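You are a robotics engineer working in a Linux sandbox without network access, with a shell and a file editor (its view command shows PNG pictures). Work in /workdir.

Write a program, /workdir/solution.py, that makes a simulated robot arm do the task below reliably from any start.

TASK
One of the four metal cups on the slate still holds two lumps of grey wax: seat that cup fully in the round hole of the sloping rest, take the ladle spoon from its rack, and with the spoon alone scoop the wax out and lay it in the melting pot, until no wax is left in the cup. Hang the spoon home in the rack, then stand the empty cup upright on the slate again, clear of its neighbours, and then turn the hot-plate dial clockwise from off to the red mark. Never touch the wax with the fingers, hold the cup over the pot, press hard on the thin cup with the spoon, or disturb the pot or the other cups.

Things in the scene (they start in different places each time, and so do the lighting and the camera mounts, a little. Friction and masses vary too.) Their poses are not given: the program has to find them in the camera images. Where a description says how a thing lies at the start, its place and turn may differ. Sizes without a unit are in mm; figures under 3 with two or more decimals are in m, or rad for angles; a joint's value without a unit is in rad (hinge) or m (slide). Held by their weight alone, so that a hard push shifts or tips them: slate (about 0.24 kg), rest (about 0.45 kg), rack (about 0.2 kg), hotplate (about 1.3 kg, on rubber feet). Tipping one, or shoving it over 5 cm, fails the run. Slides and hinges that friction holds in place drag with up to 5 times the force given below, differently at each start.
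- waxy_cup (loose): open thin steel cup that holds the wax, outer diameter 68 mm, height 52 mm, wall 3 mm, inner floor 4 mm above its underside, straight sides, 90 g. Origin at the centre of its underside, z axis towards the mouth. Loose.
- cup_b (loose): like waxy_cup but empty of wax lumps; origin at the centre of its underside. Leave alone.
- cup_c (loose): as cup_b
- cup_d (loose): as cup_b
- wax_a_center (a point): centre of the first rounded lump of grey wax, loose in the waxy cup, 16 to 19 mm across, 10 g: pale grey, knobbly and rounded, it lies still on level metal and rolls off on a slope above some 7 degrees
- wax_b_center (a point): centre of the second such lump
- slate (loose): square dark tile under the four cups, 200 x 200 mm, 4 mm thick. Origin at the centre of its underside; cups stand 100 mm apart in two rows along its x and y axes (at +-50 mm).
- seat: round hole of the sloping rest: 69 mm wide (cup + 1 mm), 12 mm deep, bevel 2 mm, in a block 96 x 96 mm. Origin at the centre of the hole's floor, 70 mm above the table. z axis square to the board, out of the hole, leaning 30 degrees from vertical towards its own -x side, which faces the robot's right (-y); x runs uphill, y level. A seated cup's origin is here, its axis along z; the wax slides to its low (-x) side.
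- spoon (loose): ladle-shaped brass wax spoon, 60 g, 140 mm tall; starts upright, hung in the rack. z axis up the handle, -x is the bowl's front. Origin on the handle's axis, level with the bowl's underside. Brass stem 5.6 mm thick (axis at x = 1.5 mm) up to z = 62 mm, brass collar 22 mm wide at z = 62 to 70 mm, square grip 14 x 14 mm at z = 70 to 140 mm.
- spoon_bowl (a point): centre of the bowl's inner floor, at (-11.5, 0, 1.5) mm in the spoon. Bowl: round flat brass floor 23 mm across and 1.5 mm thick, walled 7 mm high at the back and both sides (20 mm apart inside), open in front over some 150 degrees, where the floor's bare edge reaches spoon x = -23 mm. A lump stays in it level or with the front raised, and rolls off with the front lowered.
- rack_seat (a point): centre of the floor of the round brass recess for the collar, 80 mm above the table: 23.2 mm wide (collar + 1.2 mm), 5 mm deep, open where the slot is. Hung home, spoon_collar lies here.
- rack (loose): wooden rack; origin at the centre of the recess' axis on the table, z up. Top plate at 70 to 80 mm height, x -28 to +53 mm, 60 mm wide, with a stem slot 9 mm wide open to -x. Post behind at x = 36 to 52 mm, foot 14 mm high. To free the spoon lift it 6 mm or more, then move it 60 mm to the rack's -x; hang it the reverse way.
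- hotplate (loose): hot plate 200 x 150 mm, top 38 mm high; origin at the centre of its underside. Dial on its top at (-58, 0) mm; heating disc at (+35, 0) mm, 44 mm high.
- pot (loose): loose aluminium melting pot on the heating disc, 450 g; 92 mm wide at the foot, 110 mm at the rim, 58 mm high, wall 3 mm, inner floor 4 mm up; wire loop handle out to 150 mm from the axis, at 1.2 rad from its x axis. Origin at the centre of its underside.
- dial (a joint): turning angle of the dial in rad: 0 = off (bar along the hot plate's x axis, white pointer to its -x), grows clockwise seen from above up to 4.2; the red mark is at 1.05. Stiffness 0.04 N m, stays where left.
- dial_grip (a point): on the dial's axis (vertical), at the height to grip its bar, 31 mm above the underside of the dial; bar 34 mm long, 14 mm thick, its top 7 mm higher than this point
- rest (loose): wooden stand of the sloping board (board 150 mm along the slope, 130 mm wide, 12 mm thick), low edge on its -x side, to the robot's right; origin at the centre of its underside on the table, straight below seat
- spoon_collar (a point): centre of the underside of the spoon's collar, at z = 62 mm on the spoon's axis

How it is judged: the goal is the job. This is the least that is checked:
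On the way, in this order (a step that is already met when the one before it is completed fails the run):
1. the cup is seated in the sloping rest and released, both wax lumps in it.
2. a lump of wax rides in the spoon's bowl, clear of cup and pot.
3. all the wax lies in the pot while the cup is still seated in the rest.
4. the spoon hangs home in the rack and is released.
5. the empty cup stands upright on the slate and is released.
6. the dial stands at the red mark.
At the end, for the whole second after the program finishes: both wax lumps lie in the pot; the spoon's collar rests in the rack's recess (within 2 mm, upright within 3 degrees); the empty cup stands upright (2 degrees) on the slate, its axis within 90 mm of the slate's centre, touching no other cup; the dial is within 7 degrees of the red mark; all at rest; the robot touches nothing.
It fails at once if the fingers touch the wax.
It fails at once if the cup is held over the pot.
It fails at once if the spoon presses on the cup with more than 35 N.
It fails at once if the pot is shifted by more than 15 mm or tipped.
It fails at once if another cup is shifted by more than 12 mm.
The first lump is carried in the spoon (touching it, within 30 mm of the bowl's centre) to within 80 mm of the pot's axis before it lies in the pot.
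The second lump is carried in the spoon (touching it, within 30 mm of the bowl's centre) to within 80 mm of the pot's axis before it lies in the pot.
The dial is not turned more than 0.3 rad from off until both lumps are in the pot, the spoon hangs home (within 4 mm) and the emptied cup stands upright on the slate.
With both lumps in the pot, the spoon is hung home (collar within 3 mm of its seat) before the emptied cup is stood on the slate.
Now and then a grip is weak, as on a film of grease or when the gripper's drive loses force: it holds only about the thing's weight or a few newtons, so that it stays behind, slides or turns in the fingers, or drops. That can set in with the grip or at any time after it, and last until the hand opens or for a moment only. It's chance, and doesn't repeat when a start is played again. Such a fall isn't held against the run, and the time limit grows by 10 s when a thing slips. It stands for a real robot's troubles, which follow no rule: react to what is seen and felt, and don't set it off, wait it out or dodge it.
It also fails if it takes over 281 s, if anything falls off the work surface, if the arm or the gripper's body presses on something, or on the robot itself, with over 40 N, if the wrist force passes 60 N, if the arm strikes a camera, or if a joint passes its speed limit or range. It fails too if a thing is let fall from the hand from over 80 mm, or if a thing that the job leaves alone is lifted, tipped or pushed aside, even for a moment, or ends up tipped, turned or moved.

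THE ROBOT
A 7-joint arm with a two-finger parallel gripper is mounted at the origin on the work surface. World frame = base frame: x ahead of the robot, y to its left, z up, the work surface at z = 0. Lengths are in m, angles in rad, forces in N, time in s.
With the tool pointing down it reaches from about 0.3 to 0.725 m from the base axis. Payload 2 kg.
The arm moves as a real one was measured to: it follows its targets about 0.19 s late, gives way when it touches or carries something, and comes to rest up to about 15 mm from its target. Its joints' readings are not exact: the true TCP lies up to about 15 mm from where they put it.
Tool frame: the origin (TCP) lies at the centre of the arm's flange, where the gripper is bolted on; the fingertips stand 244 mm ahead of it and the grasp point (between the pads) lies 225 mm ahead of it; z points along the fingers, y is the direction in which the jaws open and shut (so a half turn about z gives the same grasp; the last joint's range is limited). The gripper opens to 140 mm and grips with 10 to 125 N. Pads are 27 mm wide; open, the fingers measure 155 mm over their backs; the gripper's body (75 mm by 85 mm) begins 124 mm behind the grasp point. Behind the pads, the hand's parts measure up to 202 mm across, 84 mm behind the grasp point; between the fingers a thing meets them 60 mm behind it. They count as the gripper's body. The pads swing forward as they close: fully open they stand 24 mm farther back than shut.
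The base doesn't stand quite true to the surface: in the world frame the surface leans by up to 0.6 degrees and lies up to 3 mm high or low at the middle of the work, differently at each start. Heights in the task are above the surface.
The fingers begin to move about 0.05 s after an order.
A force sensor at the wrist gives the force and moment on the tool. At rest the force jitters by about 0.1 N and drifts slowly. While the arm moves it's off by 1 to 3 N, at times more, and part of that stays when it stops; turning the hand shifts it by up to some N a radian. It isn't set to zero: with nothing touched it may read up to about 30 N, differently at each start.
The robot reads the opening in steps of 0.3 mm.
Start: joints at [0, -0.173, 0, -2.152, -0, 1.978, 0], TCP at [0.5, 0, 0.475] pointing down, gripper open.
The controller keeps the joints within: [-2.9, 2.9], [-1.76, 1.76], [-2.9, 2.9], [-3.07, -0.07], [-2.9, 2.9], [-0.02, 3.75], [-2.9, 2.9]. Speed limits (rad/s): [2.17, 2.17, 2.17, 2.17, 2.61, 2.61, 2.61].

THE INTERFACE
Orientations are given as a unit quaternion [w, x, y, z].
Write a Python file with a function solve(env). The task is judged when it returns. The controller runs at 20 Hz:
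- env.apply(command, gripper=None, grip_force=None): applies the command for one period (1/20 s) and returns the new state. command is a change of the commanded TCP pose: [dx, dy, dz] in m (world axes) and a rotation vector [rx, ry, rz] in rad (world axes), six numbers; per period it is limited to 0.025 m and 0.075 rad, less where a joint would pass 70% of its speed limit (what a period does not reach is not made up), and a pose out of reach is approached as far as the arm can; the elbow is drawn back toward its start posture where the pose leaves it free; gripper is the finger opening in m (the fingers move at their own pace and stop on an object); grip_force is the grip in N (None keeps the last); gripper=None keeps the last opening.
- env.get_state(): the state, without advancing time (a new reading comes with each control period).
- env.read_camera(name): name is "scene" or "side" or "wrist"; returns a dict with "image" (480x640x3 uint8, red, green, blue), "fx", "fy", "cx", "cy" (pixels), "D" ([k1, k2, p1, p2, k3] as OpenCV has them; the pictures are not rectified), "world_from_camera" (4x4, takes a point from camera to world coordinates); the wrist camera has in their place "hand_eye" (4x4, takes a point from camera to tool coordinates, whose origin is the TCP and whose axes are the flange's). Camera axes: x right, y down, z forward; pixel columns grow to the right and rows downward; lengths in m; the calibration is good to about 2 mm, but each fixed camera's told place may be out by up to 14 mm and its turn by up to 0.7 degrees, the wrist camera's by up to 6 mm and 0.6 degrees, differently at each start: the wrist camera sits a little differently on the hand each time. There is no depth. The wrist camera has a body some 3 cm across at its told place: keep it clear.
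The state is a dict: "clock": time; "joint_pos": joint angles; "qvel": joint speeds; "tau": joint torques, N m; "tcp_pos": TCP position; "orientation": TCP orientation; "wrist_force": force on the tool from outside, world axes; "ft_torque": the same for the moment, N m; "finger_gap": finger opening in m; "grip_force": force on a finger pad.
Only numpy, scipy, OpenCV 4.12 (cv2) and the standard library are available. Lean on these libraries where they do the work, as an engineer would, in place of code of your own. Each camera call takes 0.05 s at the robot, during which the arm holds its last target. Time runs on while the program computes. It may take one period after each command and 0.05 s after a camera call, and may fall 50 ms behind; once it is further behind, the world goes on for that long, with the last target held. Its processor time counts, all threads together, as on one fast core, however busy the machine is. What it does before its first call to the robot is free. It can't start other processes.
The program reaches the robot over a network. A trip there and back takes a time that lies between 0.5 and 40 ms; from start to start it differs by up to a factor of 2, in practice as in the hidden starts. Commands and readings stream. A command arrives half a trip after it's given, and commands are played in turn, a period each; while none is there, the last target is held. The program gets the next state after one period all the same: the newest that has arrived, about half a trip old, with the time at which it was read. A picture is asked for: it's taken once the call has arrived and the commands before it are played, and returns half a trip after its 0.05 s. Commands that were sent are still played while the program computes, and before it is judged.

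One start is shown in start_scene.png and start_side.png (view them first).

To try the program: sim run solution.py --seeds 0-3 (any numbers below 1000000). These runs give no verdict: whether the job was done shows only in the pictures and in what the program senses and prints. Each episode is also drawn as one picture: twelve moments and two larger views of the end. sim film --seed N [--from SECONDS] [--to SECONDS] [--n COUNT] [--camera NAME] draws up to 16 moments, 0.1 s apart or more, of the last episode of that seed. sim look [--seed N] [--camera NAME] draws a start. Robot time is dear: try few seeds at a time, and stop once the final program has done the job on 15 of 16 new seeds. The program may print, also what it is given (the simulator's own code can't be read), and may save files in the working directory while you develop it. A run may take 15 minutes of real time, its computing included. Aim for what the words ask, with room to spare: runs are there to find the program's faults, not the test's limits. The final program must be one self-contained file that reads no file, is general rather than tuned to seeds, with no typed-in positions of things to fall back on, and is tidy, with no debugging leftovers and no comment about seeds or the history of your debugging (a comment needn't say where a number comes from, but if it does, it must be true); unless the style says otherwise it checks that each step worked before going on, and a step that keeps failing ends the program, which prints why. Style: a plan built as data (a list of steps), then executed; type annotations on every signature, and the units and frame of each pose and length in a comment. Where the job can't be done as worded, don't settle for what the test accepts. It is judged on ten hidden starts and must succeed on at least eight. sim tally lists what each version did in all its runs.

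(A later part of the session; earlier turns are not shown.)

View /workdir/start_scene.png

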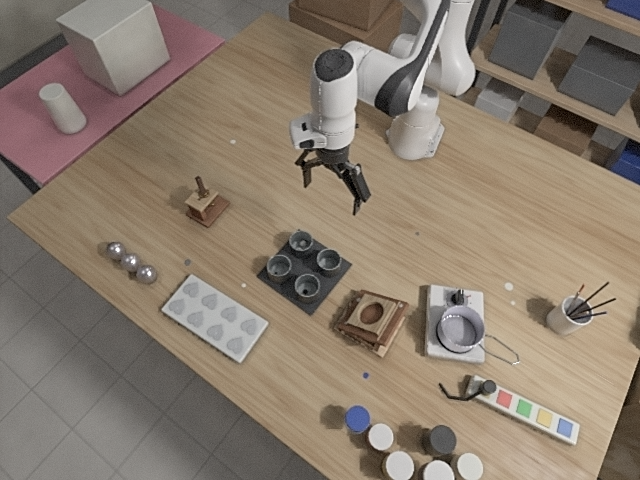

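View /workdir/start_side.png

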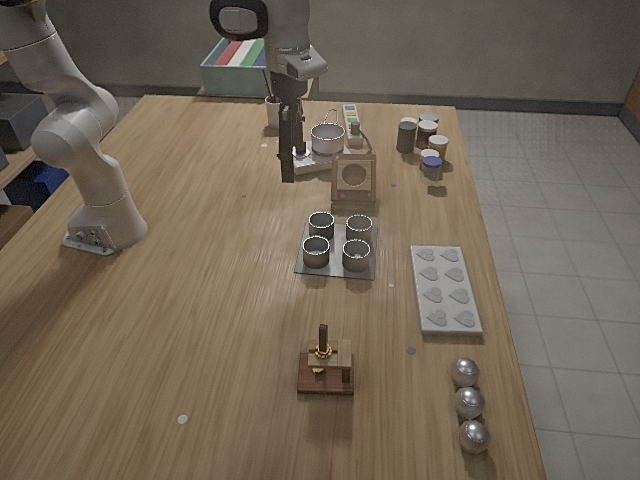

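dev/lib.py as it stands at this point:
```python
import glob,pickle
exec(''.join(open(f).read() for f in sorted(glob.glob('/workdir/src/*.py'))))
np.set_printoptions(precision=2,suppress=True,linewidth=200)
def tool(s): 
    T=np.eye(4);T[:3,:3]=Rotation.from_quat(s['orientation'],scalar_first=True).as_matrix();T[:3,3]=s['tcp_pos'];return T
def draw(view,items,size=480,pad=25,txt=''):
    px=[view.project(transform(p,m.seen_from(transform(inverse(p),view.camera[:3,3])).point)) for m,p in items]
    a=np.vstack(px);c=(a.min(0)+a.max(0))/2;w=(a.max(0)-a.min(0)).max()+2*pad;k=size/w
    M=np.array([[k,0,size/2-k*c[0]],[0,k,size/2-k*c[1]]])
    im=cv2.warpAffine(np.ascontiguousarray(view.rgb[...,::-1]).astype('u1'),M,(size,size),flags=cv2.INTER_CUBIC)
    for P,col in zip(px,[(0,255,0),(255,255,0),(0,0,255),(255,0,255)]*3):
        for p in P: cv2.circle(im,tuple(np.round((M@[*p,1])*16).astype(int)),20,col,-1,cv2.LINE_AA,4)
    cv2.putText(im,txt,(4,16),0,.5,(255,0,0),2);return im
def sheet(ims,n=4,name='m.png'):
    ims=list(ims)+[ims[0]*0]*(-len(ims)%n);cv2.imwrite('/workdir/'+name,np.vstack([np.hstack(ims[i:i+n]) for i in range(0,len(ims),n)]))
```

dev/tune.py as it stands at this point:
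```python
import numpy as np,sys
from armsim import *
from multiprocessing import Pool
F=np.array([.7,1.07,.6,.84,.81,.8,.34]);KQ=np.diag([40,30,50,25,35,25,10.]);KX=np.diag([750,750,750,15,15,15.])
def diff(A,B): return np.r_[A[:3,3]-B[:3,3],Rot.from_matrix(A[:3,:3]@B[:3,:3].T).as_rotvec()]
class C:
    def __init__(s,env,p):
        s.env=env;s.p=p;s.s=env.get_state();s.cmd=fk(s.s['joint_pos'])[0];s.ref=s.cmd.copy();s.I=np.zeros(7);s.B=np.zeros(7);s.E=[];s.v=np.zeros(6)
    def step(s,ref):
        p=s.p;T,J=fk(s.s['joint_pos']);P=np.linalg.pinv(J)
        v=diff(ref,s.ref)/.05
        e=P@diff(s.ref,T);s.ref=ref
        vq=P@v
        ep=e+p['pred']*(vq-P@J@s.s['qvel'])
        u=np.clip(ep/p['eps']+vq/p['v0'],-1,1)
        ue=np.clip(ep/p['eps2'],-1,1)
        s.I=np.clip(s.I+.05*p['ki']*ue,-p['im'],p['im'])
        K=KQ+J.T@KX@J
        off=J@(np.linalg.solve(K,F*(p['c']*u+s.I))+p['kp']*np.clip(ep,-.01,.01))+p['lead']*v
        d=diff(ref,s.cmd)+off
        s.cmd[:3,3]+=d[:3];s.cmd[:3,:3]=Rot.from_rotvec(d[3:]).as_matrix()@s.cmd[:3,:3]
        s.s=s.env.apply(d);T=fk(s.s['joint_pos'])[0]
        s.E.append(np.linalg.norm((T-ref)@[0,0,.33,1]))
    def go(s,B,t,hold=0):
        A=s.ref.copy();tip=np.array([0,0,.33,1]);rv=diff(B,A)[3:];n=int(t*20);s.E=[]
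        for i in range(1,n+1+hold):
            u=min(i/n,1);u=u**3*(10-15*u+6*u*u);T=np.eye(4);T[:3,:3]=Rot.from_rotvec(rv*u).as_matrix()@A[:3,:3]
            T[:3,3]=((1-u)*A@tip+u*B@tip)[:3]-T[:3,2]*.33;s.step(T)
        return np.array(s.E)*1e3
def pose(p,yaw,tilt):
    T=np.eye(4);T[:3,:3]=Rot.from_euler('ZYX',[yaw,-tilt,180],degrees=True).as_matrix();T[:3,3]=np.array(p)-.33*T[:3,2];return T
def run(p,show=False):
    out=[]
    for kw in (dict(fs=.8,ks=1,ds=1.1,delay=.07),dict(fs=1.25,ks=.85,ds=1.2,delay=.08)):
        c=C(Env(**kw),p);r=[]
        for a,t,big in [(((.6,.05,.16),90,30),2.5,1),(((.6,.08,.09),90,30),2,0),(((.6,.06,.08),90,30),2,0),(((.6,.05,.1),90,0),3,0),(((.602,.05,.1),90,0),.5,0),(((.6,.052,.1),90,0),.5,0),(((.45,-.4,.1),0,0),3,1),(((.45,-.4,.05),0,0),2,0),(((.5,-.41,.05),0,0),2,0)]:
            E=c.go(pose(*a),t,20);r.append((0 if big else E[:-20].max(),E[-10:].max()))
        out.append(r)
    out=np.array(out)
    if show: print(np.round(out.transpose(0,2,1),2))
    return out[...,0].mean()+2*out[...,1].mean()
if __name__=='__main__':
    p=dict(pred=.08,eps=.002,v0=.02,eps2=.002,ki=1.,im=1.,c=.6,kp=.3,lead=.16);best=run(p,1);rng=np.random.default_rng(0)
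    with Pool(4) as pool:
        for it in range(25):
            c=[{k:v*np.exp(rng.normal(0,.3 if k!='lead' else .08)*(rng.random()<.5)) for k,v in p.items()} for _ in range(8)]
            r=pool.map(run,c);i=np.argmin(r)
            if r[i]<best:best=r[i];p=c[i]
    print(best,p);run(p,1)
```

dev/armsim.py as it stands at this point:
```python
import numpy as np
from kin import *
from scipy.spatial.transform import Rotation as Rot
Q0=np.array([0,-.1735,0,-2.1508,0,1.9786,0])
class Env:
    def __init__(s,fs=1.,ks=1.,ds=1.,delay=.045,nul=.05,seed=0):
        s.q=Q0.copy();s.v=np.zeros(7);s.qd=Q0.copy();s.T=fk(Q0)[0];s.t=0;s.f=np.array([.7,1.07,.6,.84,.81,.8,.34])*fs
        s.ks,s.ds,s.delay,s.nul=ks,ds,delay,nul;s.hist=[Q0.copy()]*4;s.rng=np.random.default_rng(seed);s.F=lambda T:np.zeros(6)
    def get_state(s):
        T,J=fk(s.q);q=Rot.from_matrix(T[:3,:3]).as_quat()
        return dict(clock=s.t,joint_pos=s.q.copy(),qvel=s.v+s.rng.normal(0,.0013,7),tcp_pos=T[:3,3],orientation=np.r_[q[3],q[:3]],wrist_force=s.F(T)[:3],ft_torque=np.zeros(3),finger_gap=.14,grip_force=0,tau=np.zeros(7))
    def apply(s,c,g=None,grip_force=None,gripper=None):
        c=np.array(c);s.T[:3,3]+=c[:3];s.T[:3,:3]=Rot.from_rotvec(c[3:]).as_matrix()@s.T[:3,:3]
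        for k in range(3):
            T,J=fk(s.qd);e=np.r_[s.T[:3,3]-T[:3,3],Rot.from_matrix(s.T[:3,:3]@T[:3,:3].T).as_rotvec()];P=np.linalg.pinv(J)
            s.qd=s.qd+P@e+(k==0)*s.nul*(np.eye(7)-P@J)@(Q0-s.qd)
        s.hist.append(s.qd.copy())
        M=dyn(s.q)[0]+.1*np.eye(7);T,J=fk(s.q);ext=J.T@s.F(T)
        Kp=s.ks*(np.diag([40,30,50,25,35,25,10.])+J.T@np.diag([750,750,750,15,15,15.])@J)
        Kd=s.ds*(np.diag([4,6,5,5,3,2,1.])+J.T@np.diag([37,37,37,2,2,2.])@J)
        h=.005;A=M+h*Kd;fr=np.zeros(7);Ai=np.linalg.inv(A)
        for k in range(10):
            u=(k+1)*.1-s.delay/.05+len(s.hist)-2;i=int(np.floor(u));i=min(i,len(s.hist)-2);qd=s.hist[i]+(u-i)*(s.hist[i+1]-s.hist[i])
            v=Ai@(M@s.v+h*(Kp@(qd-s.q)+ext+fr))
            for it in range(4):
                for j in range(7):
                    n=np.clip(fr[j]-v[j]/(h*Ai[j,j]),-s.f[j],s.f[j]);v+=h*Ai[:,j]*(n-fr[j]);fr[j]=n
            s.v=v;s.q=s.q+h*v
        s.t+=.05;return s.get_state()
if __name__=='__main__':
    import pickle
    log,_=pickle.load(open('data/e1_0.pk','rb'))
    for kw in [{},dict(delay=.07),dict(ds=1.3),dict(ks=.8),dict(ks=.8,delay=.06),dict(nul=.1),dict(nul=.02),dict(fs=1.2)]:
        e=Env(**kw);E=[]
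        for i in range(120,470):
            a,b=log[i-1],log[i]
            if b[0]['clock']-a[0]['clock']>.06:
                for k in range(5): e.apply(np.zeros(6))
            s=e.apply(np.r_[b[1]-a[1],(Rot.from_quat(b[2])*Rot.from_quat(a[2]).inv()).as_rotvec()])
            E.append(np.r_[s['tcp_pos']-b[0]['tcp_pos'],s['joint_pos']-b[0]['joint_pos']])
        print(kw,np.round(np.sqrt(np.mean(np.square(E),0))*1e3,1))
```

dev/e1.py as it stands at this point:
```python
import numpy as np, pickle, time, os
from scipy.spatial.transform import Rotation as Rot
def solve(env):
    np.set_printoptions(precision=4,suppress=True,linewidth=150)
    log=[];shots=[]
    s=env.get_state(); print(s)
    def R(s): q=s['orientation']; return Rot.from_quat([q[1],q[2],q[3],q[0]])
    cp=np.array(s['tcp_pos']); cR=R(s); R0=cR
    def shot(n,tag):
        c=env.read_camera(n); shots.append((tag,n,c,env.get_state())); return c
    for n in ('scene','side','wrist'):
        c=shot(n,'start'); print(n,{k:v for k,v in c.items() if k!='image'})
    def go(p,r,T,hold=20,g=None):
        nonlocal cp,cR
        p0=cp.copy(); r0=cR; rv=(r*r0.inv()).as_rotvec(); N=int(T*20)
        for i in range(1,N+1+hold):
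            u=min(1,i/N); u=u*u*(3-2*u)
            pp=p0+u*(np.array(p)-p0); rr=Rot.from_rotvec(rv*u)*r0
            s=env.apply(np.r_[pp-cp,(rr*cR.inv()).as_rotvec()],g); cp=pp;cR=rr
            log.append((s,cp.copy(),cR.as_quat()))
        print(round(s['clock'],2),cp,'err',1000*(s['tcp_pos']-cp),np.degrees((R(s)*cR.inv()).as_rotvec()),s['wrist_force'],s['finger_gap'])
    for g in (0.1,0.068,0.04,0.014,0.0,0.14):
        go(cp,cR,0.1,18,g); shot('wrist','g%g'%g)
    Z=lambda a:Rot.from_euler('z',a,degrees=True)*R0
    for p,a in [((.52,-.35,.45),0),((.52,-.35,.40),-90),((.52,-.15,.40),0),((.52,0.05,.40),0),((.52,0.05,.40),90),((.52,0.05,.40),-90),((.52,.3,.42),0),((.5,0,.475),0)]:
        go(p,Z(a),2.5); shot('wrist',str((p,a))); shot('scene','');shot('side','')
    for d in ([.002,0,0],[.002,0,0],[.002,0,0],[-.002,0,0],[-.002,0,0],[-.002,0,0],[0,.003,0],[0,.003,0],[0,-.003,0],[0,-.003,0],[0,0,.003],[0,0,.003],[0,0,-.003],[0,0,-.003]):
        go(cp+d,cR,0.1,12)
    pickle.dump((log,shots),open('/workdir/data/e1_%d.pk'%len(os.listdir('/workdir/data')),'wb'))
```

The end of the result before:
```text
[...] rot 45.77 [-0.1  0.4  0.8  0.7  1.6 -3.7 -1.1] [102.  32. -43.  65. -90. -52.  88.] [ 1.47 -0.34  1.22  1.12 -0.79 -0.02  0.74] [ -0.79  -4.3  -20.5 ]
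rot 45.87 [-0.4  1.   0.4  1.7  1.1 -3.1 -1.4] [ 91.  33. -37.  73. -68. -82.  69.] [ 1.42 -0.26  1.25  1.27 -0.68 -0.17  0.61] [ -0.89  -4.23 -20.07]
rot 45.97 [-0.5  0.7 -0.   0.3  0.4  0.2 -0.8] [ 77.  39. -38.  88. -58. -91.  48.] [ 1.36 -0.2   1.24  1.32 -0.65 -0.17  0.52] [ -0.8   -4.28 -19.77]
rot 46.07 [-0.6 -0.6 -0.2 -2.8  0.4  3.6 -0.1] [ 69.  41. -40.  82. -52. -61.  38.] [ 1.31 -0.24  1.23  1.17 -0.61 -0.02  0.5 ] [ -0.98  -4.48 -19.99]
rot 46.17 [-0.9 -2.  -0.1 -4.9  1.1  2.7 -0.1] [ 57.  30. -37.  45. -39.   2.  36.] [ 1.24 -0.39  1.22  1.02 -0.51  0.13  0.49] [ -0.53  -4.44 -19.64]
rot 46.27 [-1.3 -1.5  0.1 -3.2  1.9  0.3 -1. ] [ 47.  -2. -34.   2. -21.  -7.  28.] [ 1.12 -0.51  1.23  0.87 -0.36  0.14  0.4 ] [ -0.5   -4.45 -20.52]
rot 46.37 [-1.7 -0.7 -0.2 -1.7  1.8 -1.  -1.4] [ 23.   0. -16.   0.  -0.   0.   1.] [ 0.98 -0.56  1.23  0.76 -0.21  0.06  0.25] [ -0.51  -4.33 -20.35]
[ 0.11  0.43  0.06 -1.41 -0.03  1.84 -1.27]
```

```bash
cd /workdir; sed -i 's/750,750,750/400,400,400/; s/s.hist=\[Q0.copy()\]\*4/s.hist=[Q0.copy()]*6/; s/s.F=lambda T:np.zeros(6)/s.F=lambda T:np.array([0,0,-seed,0,0,0.])/' dev/armsim.py; python3 - <<'E'
t=open('dev/tune.py').read()
a=t.index('    def step');b=t.index('    def go')
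t=t[:a]+'''    def step(s,ref):
        p=s.p;T,J=fk(s.s['joint_pos']);P=np.linalg.pinv(J)
        if not hasattr(s,'H'): s.H=[s.ref]*5
        H=s.H=s.H[1:]+[ref];s.ref=ref
        v=diff(H[-1],H[-2])/.05;vp=diff(H[-2],H[-3])/.05;ve=diff(H[-4],H[-5])/.05
        vq=P@v;aq=(v-vp)/.05
        ep=P@(diff(H[-4],T)+p['pred']*(ve-J@s.s['qvel']))
        u=np.clip(ep/p['eps']+vq/p['v0'],-1,1)
        ue=np.clip(ep/p['eps2'],-1,1)
        s.I=np.clip(s.I*np.where(s.I*u<0,1-min(1,p['dec'])*np.abs(u),1)+.05*p['ki']*ue,-p['im'],p['im'])
        s.B=np.clip(s.B+.05*p['kb']*ue,-1,1)
        K=KQ+J.T@KX@J
        tq=F*(p['c']*u+s.I+s.B)+p['d']*(np.diag([4,6,5,5,3,2,1.])+J.T@np.diag([37,37,37,2,2,2.])@J)@vq+p['m']*J[:3].T@aq[:3]
        off=J@(np.linalg.solve(K,tq)+p['kp']*np.clip(ep,-.01,.01))+p['lead']*v
        d=diff(ref,s.cmd)+off
        d/=max(1,np.linalg.norm(d[:3])/.024,np.linalg.norm(d[3:])/.07,np.abs(P@d).max()/.055)
        s.cmd[:3,3]+=d[:3];s.cmd[:3,:3]=Rot.from_rotvec(d[3:]).as_matrix()@s.cmd[:3,:3]
        s.s=s.env.apply(d);T=fk(s.s['joint_pos'])[0]
        s.E.append(np.linalg.norm((T-H[-3])@[0,0,.33,1]))
'''+t[b:]
t=t.replace('750,750,750','400,400,400').replace("dict(fs=.8,ks=1,ds=1.1,delay=.07),dict(fs=1.25,ks=.85,ds=1.2,delay=.08)","dict(fs=.85,delay=.1),dict(fs=1.15,delay=.125,seed=1)").replace('u**3*(10-15*u+6*u*u)','u*u*(3-2*u)')
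t=t.replace("p=dict(pred=.08,eps=.002,v0=.02,eps2=.002,ki=1.,im=1.,c=.6,kp=.3,lead=.16)","p=dict(pred=.08,eps=.0025,v0=.01,eps2=.002,ki=1.5,im=1.,c=.8,kp=.2,lead=.01,dec=.5,kb=.2,d=1.,m=4.)").replace("if k!='lead' else .08","if k!='d' else .08").replace("0 if big else E[:-20].max()","E[:-20].max()*(.15 if big else 1)").replace('range(25)','range(40)')
open('dev/tune.py','w').write(t)
E
time OMP_NUM_THREADS=1 python3 dev/tune.py
cat > dev/t2.py <<'E'
from lib import *
ims=[]
for r in (2,3):
    log,shots,it=pickle.load(open(f'data/r{r}.pk','rb'))
    for t,n,c,s in shots:
        if r==2 and t in('f','r0','r1','r2','r4','s0','s2','h0','h1') and (t!='f' or s['finger_gap']>.13) and n=='wrist' or r==3 and t in ('r0','sl'): ims.append(c['image'][...,::-1])
sheet(ims,3)
E
python3 dev/t2.py
```

View /workdir/m.png

```text
[[[1.12 2.65 1.81 2.91 1.14 2.23 0.78 2.29 2.28]
  [2.37 1.12 0.77 0.77 0.5  0.89 0.84 0.69 0.49]]

 [[1.18 4.14 2.95 3.74 1.76 1.47 0.74 3.32 3.21]
  [2.73 2.02 0.87 0.7  1.49 1.52 1.35 1.98 1.19]]]
3.6073819874200934 {'pred': np.float64(0.15406166278011718), 'eps': np.float64(0.0028551896000409823), 'v0': np.float64(0.01090474743510592), 'eps2': np.float64(0.0016648372897564345), 'ki': np.float64(1.048580171928923), 'im': np.float64(1.032855931069728), 'c': np.float64(0.4542505227149884), 'kp': np.float64(0.22849510469306572), 'lead': np.float64(0.008883127026255893), 'dec': np.float64(0.7057980828514985), 'kb': np.float64(0.15465683670445074), 'd': np.float64(0.9188135604530215), 'm': np.float64(5.1871110148106405)}
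[[[0.96 2.19 1.   1.79 1.02 1.48 0.32 1.25 3.2 ]
  [1.14 1.02 0.32 0.5  0.65 0.51 0.82 0.51 0.75]]

 [[1.24 2.69 1.63 2.69 1.31 2.17 0.87 2.41 3.32]
  [2.54 1.38 1.11 1.05 0.89 0.99 1.08 0.41 1.04]]]

real	5m27.973s
user	21m6.383s
sys	0m0.163s
```

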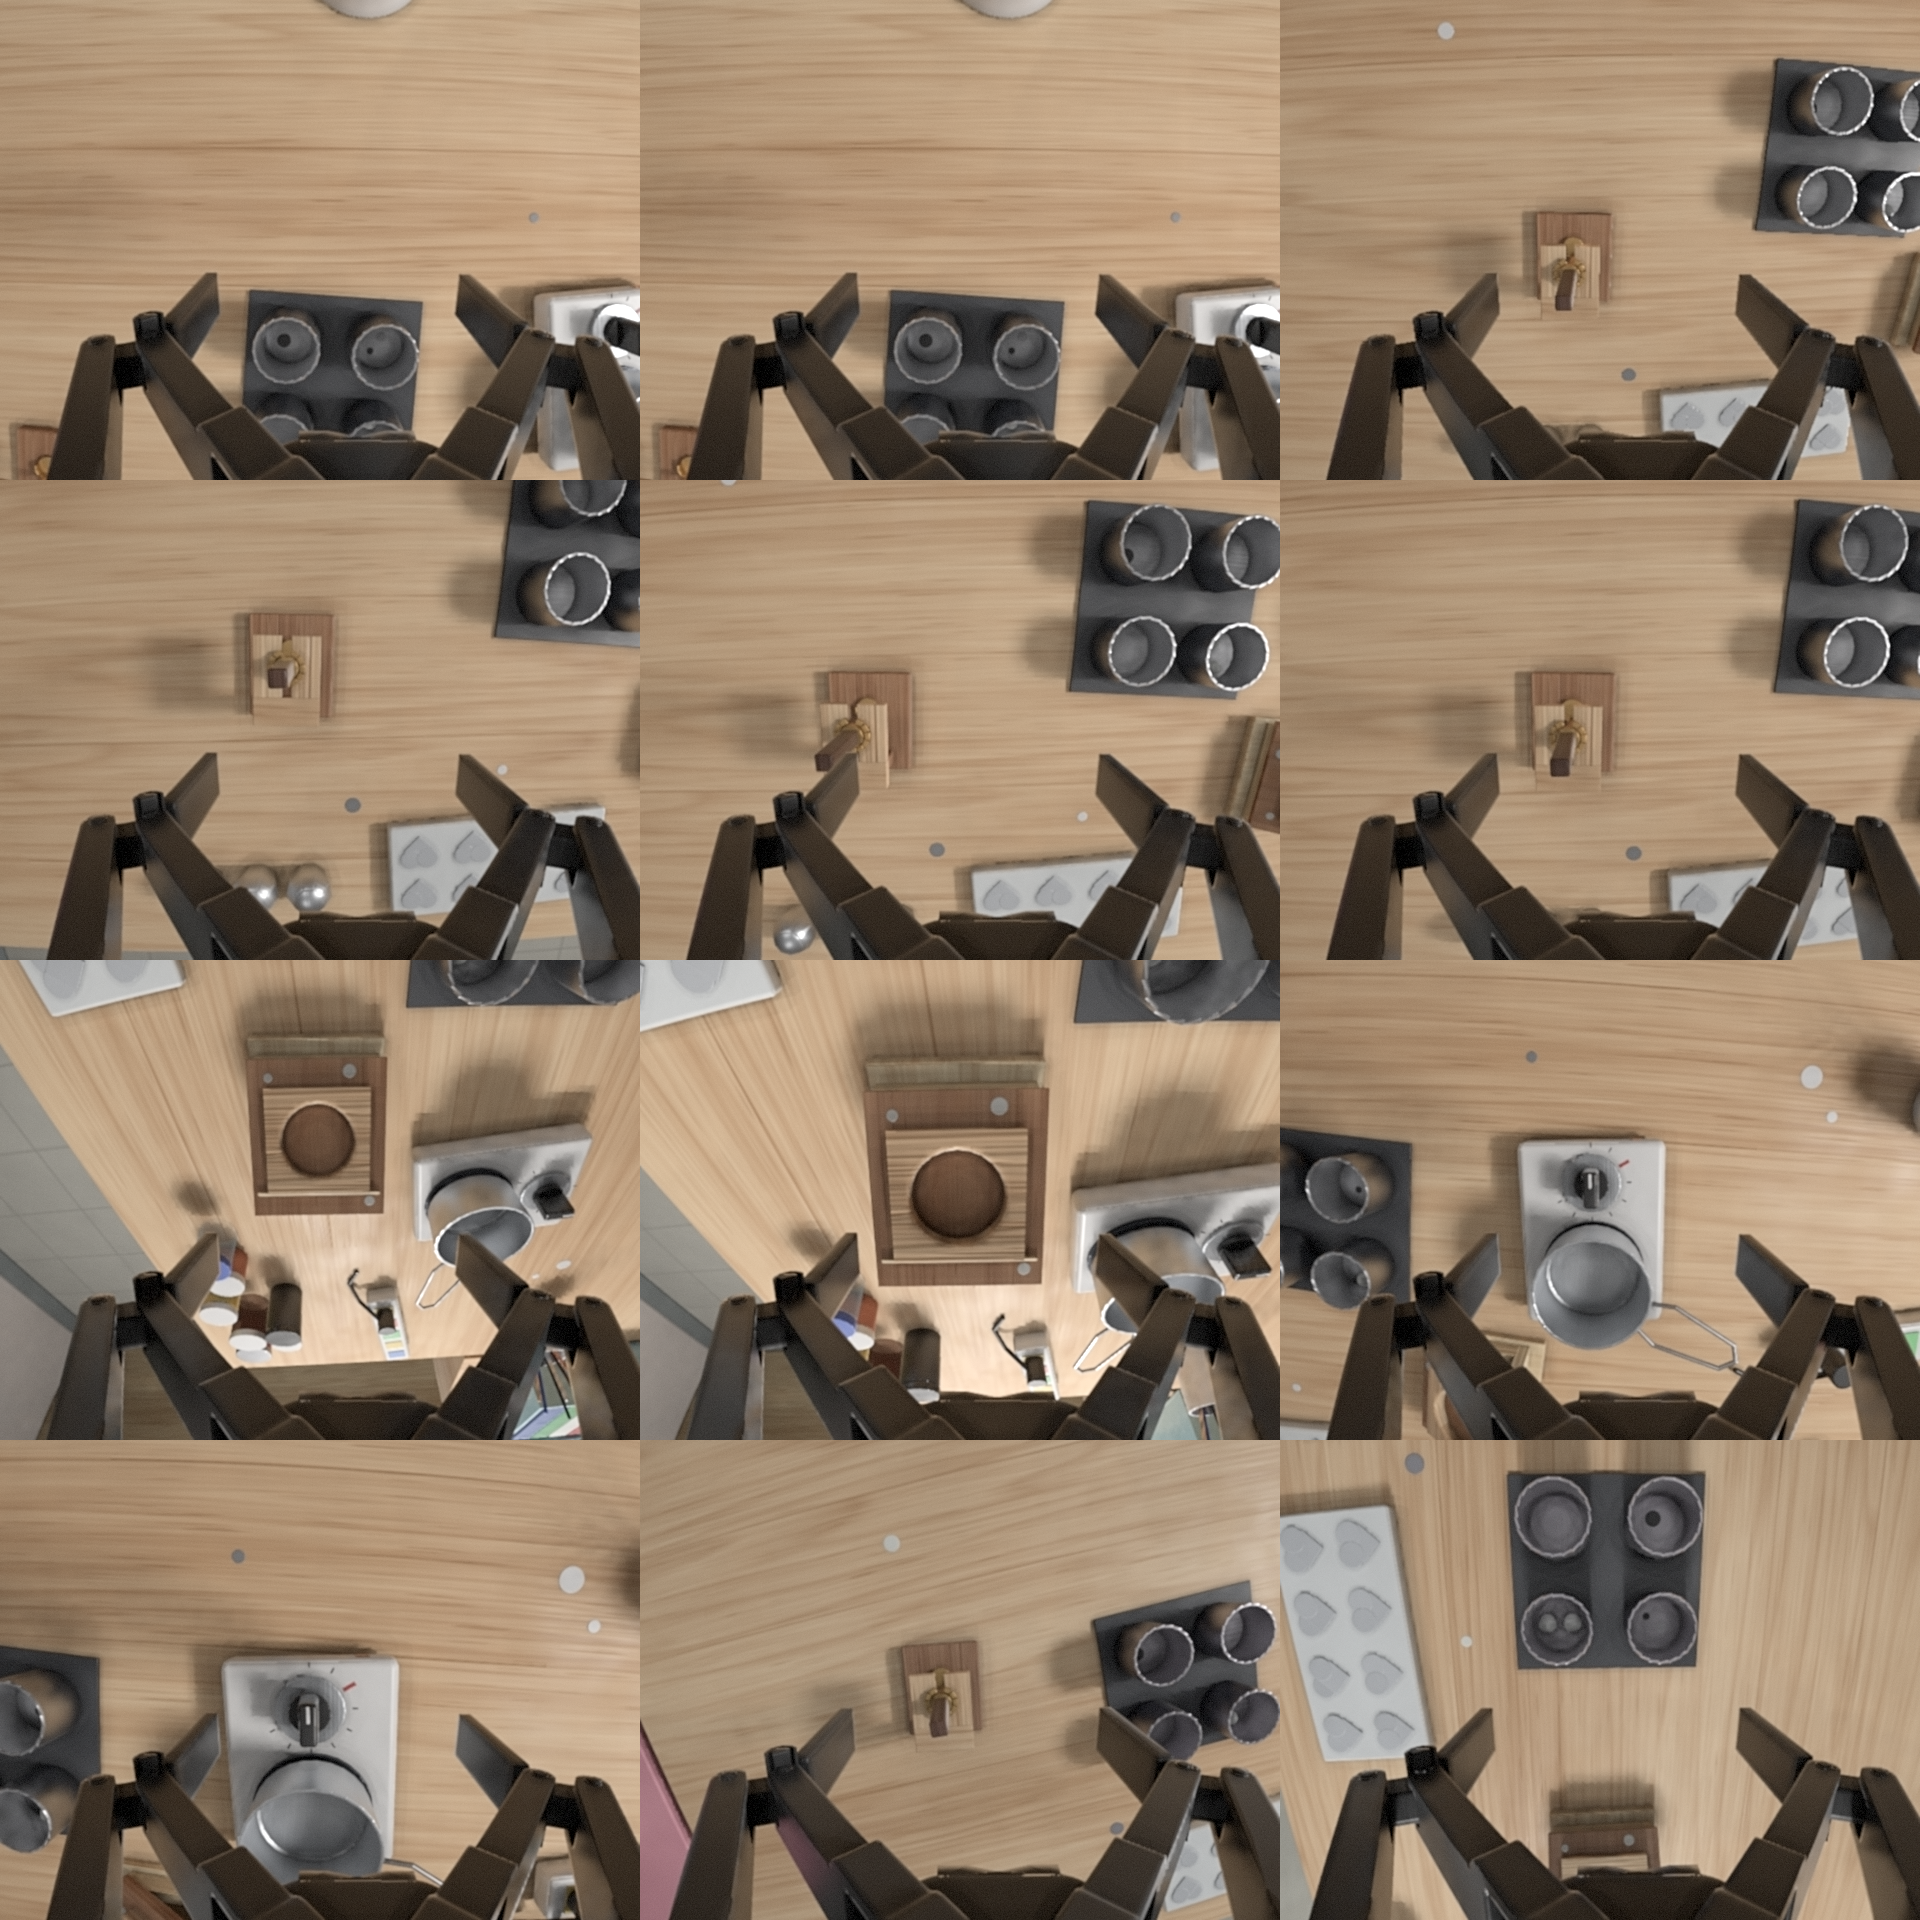

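```bash
cd /workdir; cat >> src/d_models.py <<'E'
SPOON_GRIP = ((-7, -7, 70), (7, 7, 140))


def pad_retreat(gap: float) -> float:
    """How far the pads stand back at a finger gap, both m: they swing on 100 mm links."""
    return 0.1 - np.sqrt(0.1 ** 2 - (gap / 2 - 5 * MM) ** 2)


def fingertips(gap: float) -> Model:
    """Outline of the pads as the wrist camera sees it, in the hand frame, at a finger gap (m)."""
    z, parts = -19 + pad_retreat(gap) / MM, []
    for side in (-1, 1):
        inner, outer = side * gap / MM / 2, side * (gap / MM / 2 + 7.5)
        parts += [line((-13.5, inner, z), (-13.5, outer, z), (0, 0, -1), LIGHT, 1, 10),
                  line((-13.5, inner, z), (13.5, inner, z), (0, 0, -1), LIGHT, 1, 12),
                  line((-13.5, outer, z), (-13.5, outer, z + 40), (0, side, 0), LIGHT, 1, 12)]
    return Model(sum(parts[1:], parts[0]))
E
cat > dev/t2.py <<'E'
from lib import *
ims=[]
for r in (2,3):
    log,shots,it=pickle.load(open(f'data/r{r}.pk','rb'))
    S=[(View(c,TOOL_TO_HAND@c['hand_eye']),fingertips(s['finger_gap'])) for t,n,c,s in shots if t=='f' and n=='wrist']
    p,sc=search(*S[0],np.eye(4),grid(span(.009,.001),span(.009,.001),span(.008,.002)),[0],.002);print(p[:3,3]*1e3,sc)
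    for v in S:
        q,sh=fit([v],p,[.005,.005,.005,1e-5,1e-5,.01]);print(difference(q,np.eye(4))*1e3,sh)
    q,sh=fit(S,p,[.005,.005,.005,1e-5,1e-5,.01]);print('all',difference(q,np.eye(4))*1e3,sh)
    if r==2:
      for v,m in S[:3]:
        for k in (0,1): ims.append(draw(v,[(Model(m.edges[k*34:k*34+34]),q)],480,10))
    for t,n,c,s in shots:
        if t in ('r1','r2','r4','h1') and (r==2 or t in ('r4','h1')):
            v=View(c,tool(s)@inverse(TOOL_TO_HAND)@inverse(q)@TOOL_TO_HAND@c['hand_eye']);m,g=(RACK,it[2]) if t[0]=='r' else (HOTPLATE,it[3])
            p,sc=search(v,m,g,grid(span(.044,.004),span(.044,.004),[-.01,0,.01]),span(12*DEG,4*DEG),.004)
            p,sh=fit([(v,m)],p,[.02,.02,.01,.01,.01,.2]);print(t,p[:3,3]*1e3,heading(p)/DEG,sc,sh)
            ims.append(draw(v,[(m,p),(Model(rectangle(-28,53,30,80,0,1)+rectangle(-7,7,7,158,0,1,4)),p)] if t[0]=='r' else [(Model(rectangle(-75,-41,7,76,0,1,5)+circle((-58,0,38),29,0,1)),p)],480,10))
sheet(ims,4)
E
python3 dev/t2.py
```

View /workdir/m.png

```text
[4. 1. 0.] 0.9116201400756836
[  4.32   1.56   0.87  -0.     0.   -10.71] 0.8529411764705882
[  4.07   1.76   0.45   0.     0.   -11.5 ] 0.8823529411764706
[  4.46   1.47  -1.21   0.     0.   -11.2 ] 0.8088235294117647
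[ 5.21  1.55 -3.63  0.    0.   -3.8 ] 0.7941176470588235
[  4.34   1.57   0.83  -0.     0.   -10.91] 0.8676470588235294
all [ 4.    1.66  0.62  0.    0.   -9.  ] 0.8647058823529412
r1 [ 597.68 -380.88    7.21] -2.9127467021932456 0.7970198392868042 0.972972972972973
r2 [ 597.75 -379.52   11.09] -3.348879382678509 0.9702755808830261 0.9310344827586207
r4 [ 596.47 -380.57    7.66] -2.695568988777194 0.8400816321372986 0.972972972972973
h1 [492.82 275.34  -1.84] 4.634413892221673 0.9925939440727234 0.8918918918918919
[-1.  0.  4.] 0.9533417820930481
[-0.15  0.1   4.5  -0.    0.    2.52] 0.7647058823529411
[-0.32  0.27  4.18 -0.    0.   -2.96] 0.8823529411764706
[-0.11  0.27  2.48  0.    0.   -2.08] 0.9558823529411765
[ 0.73  0.38 -0.12  0.    0.    0.1 ] 0.8235294117647058
[-0.13  0.09  4.52 -0.    0.    3.12] 0.75
all [-0.3   0.33  3.68 -0.    0.   -0.61] 0.9411764705882353
r4 [ 509.17 -496.65    9.9 ] -9.882137406655591 0.8542255163192749 1.0
h1 [500.85 403.97  -4.66] 21.796578718213652 0.9750803709030151 0.8947368421052632
```

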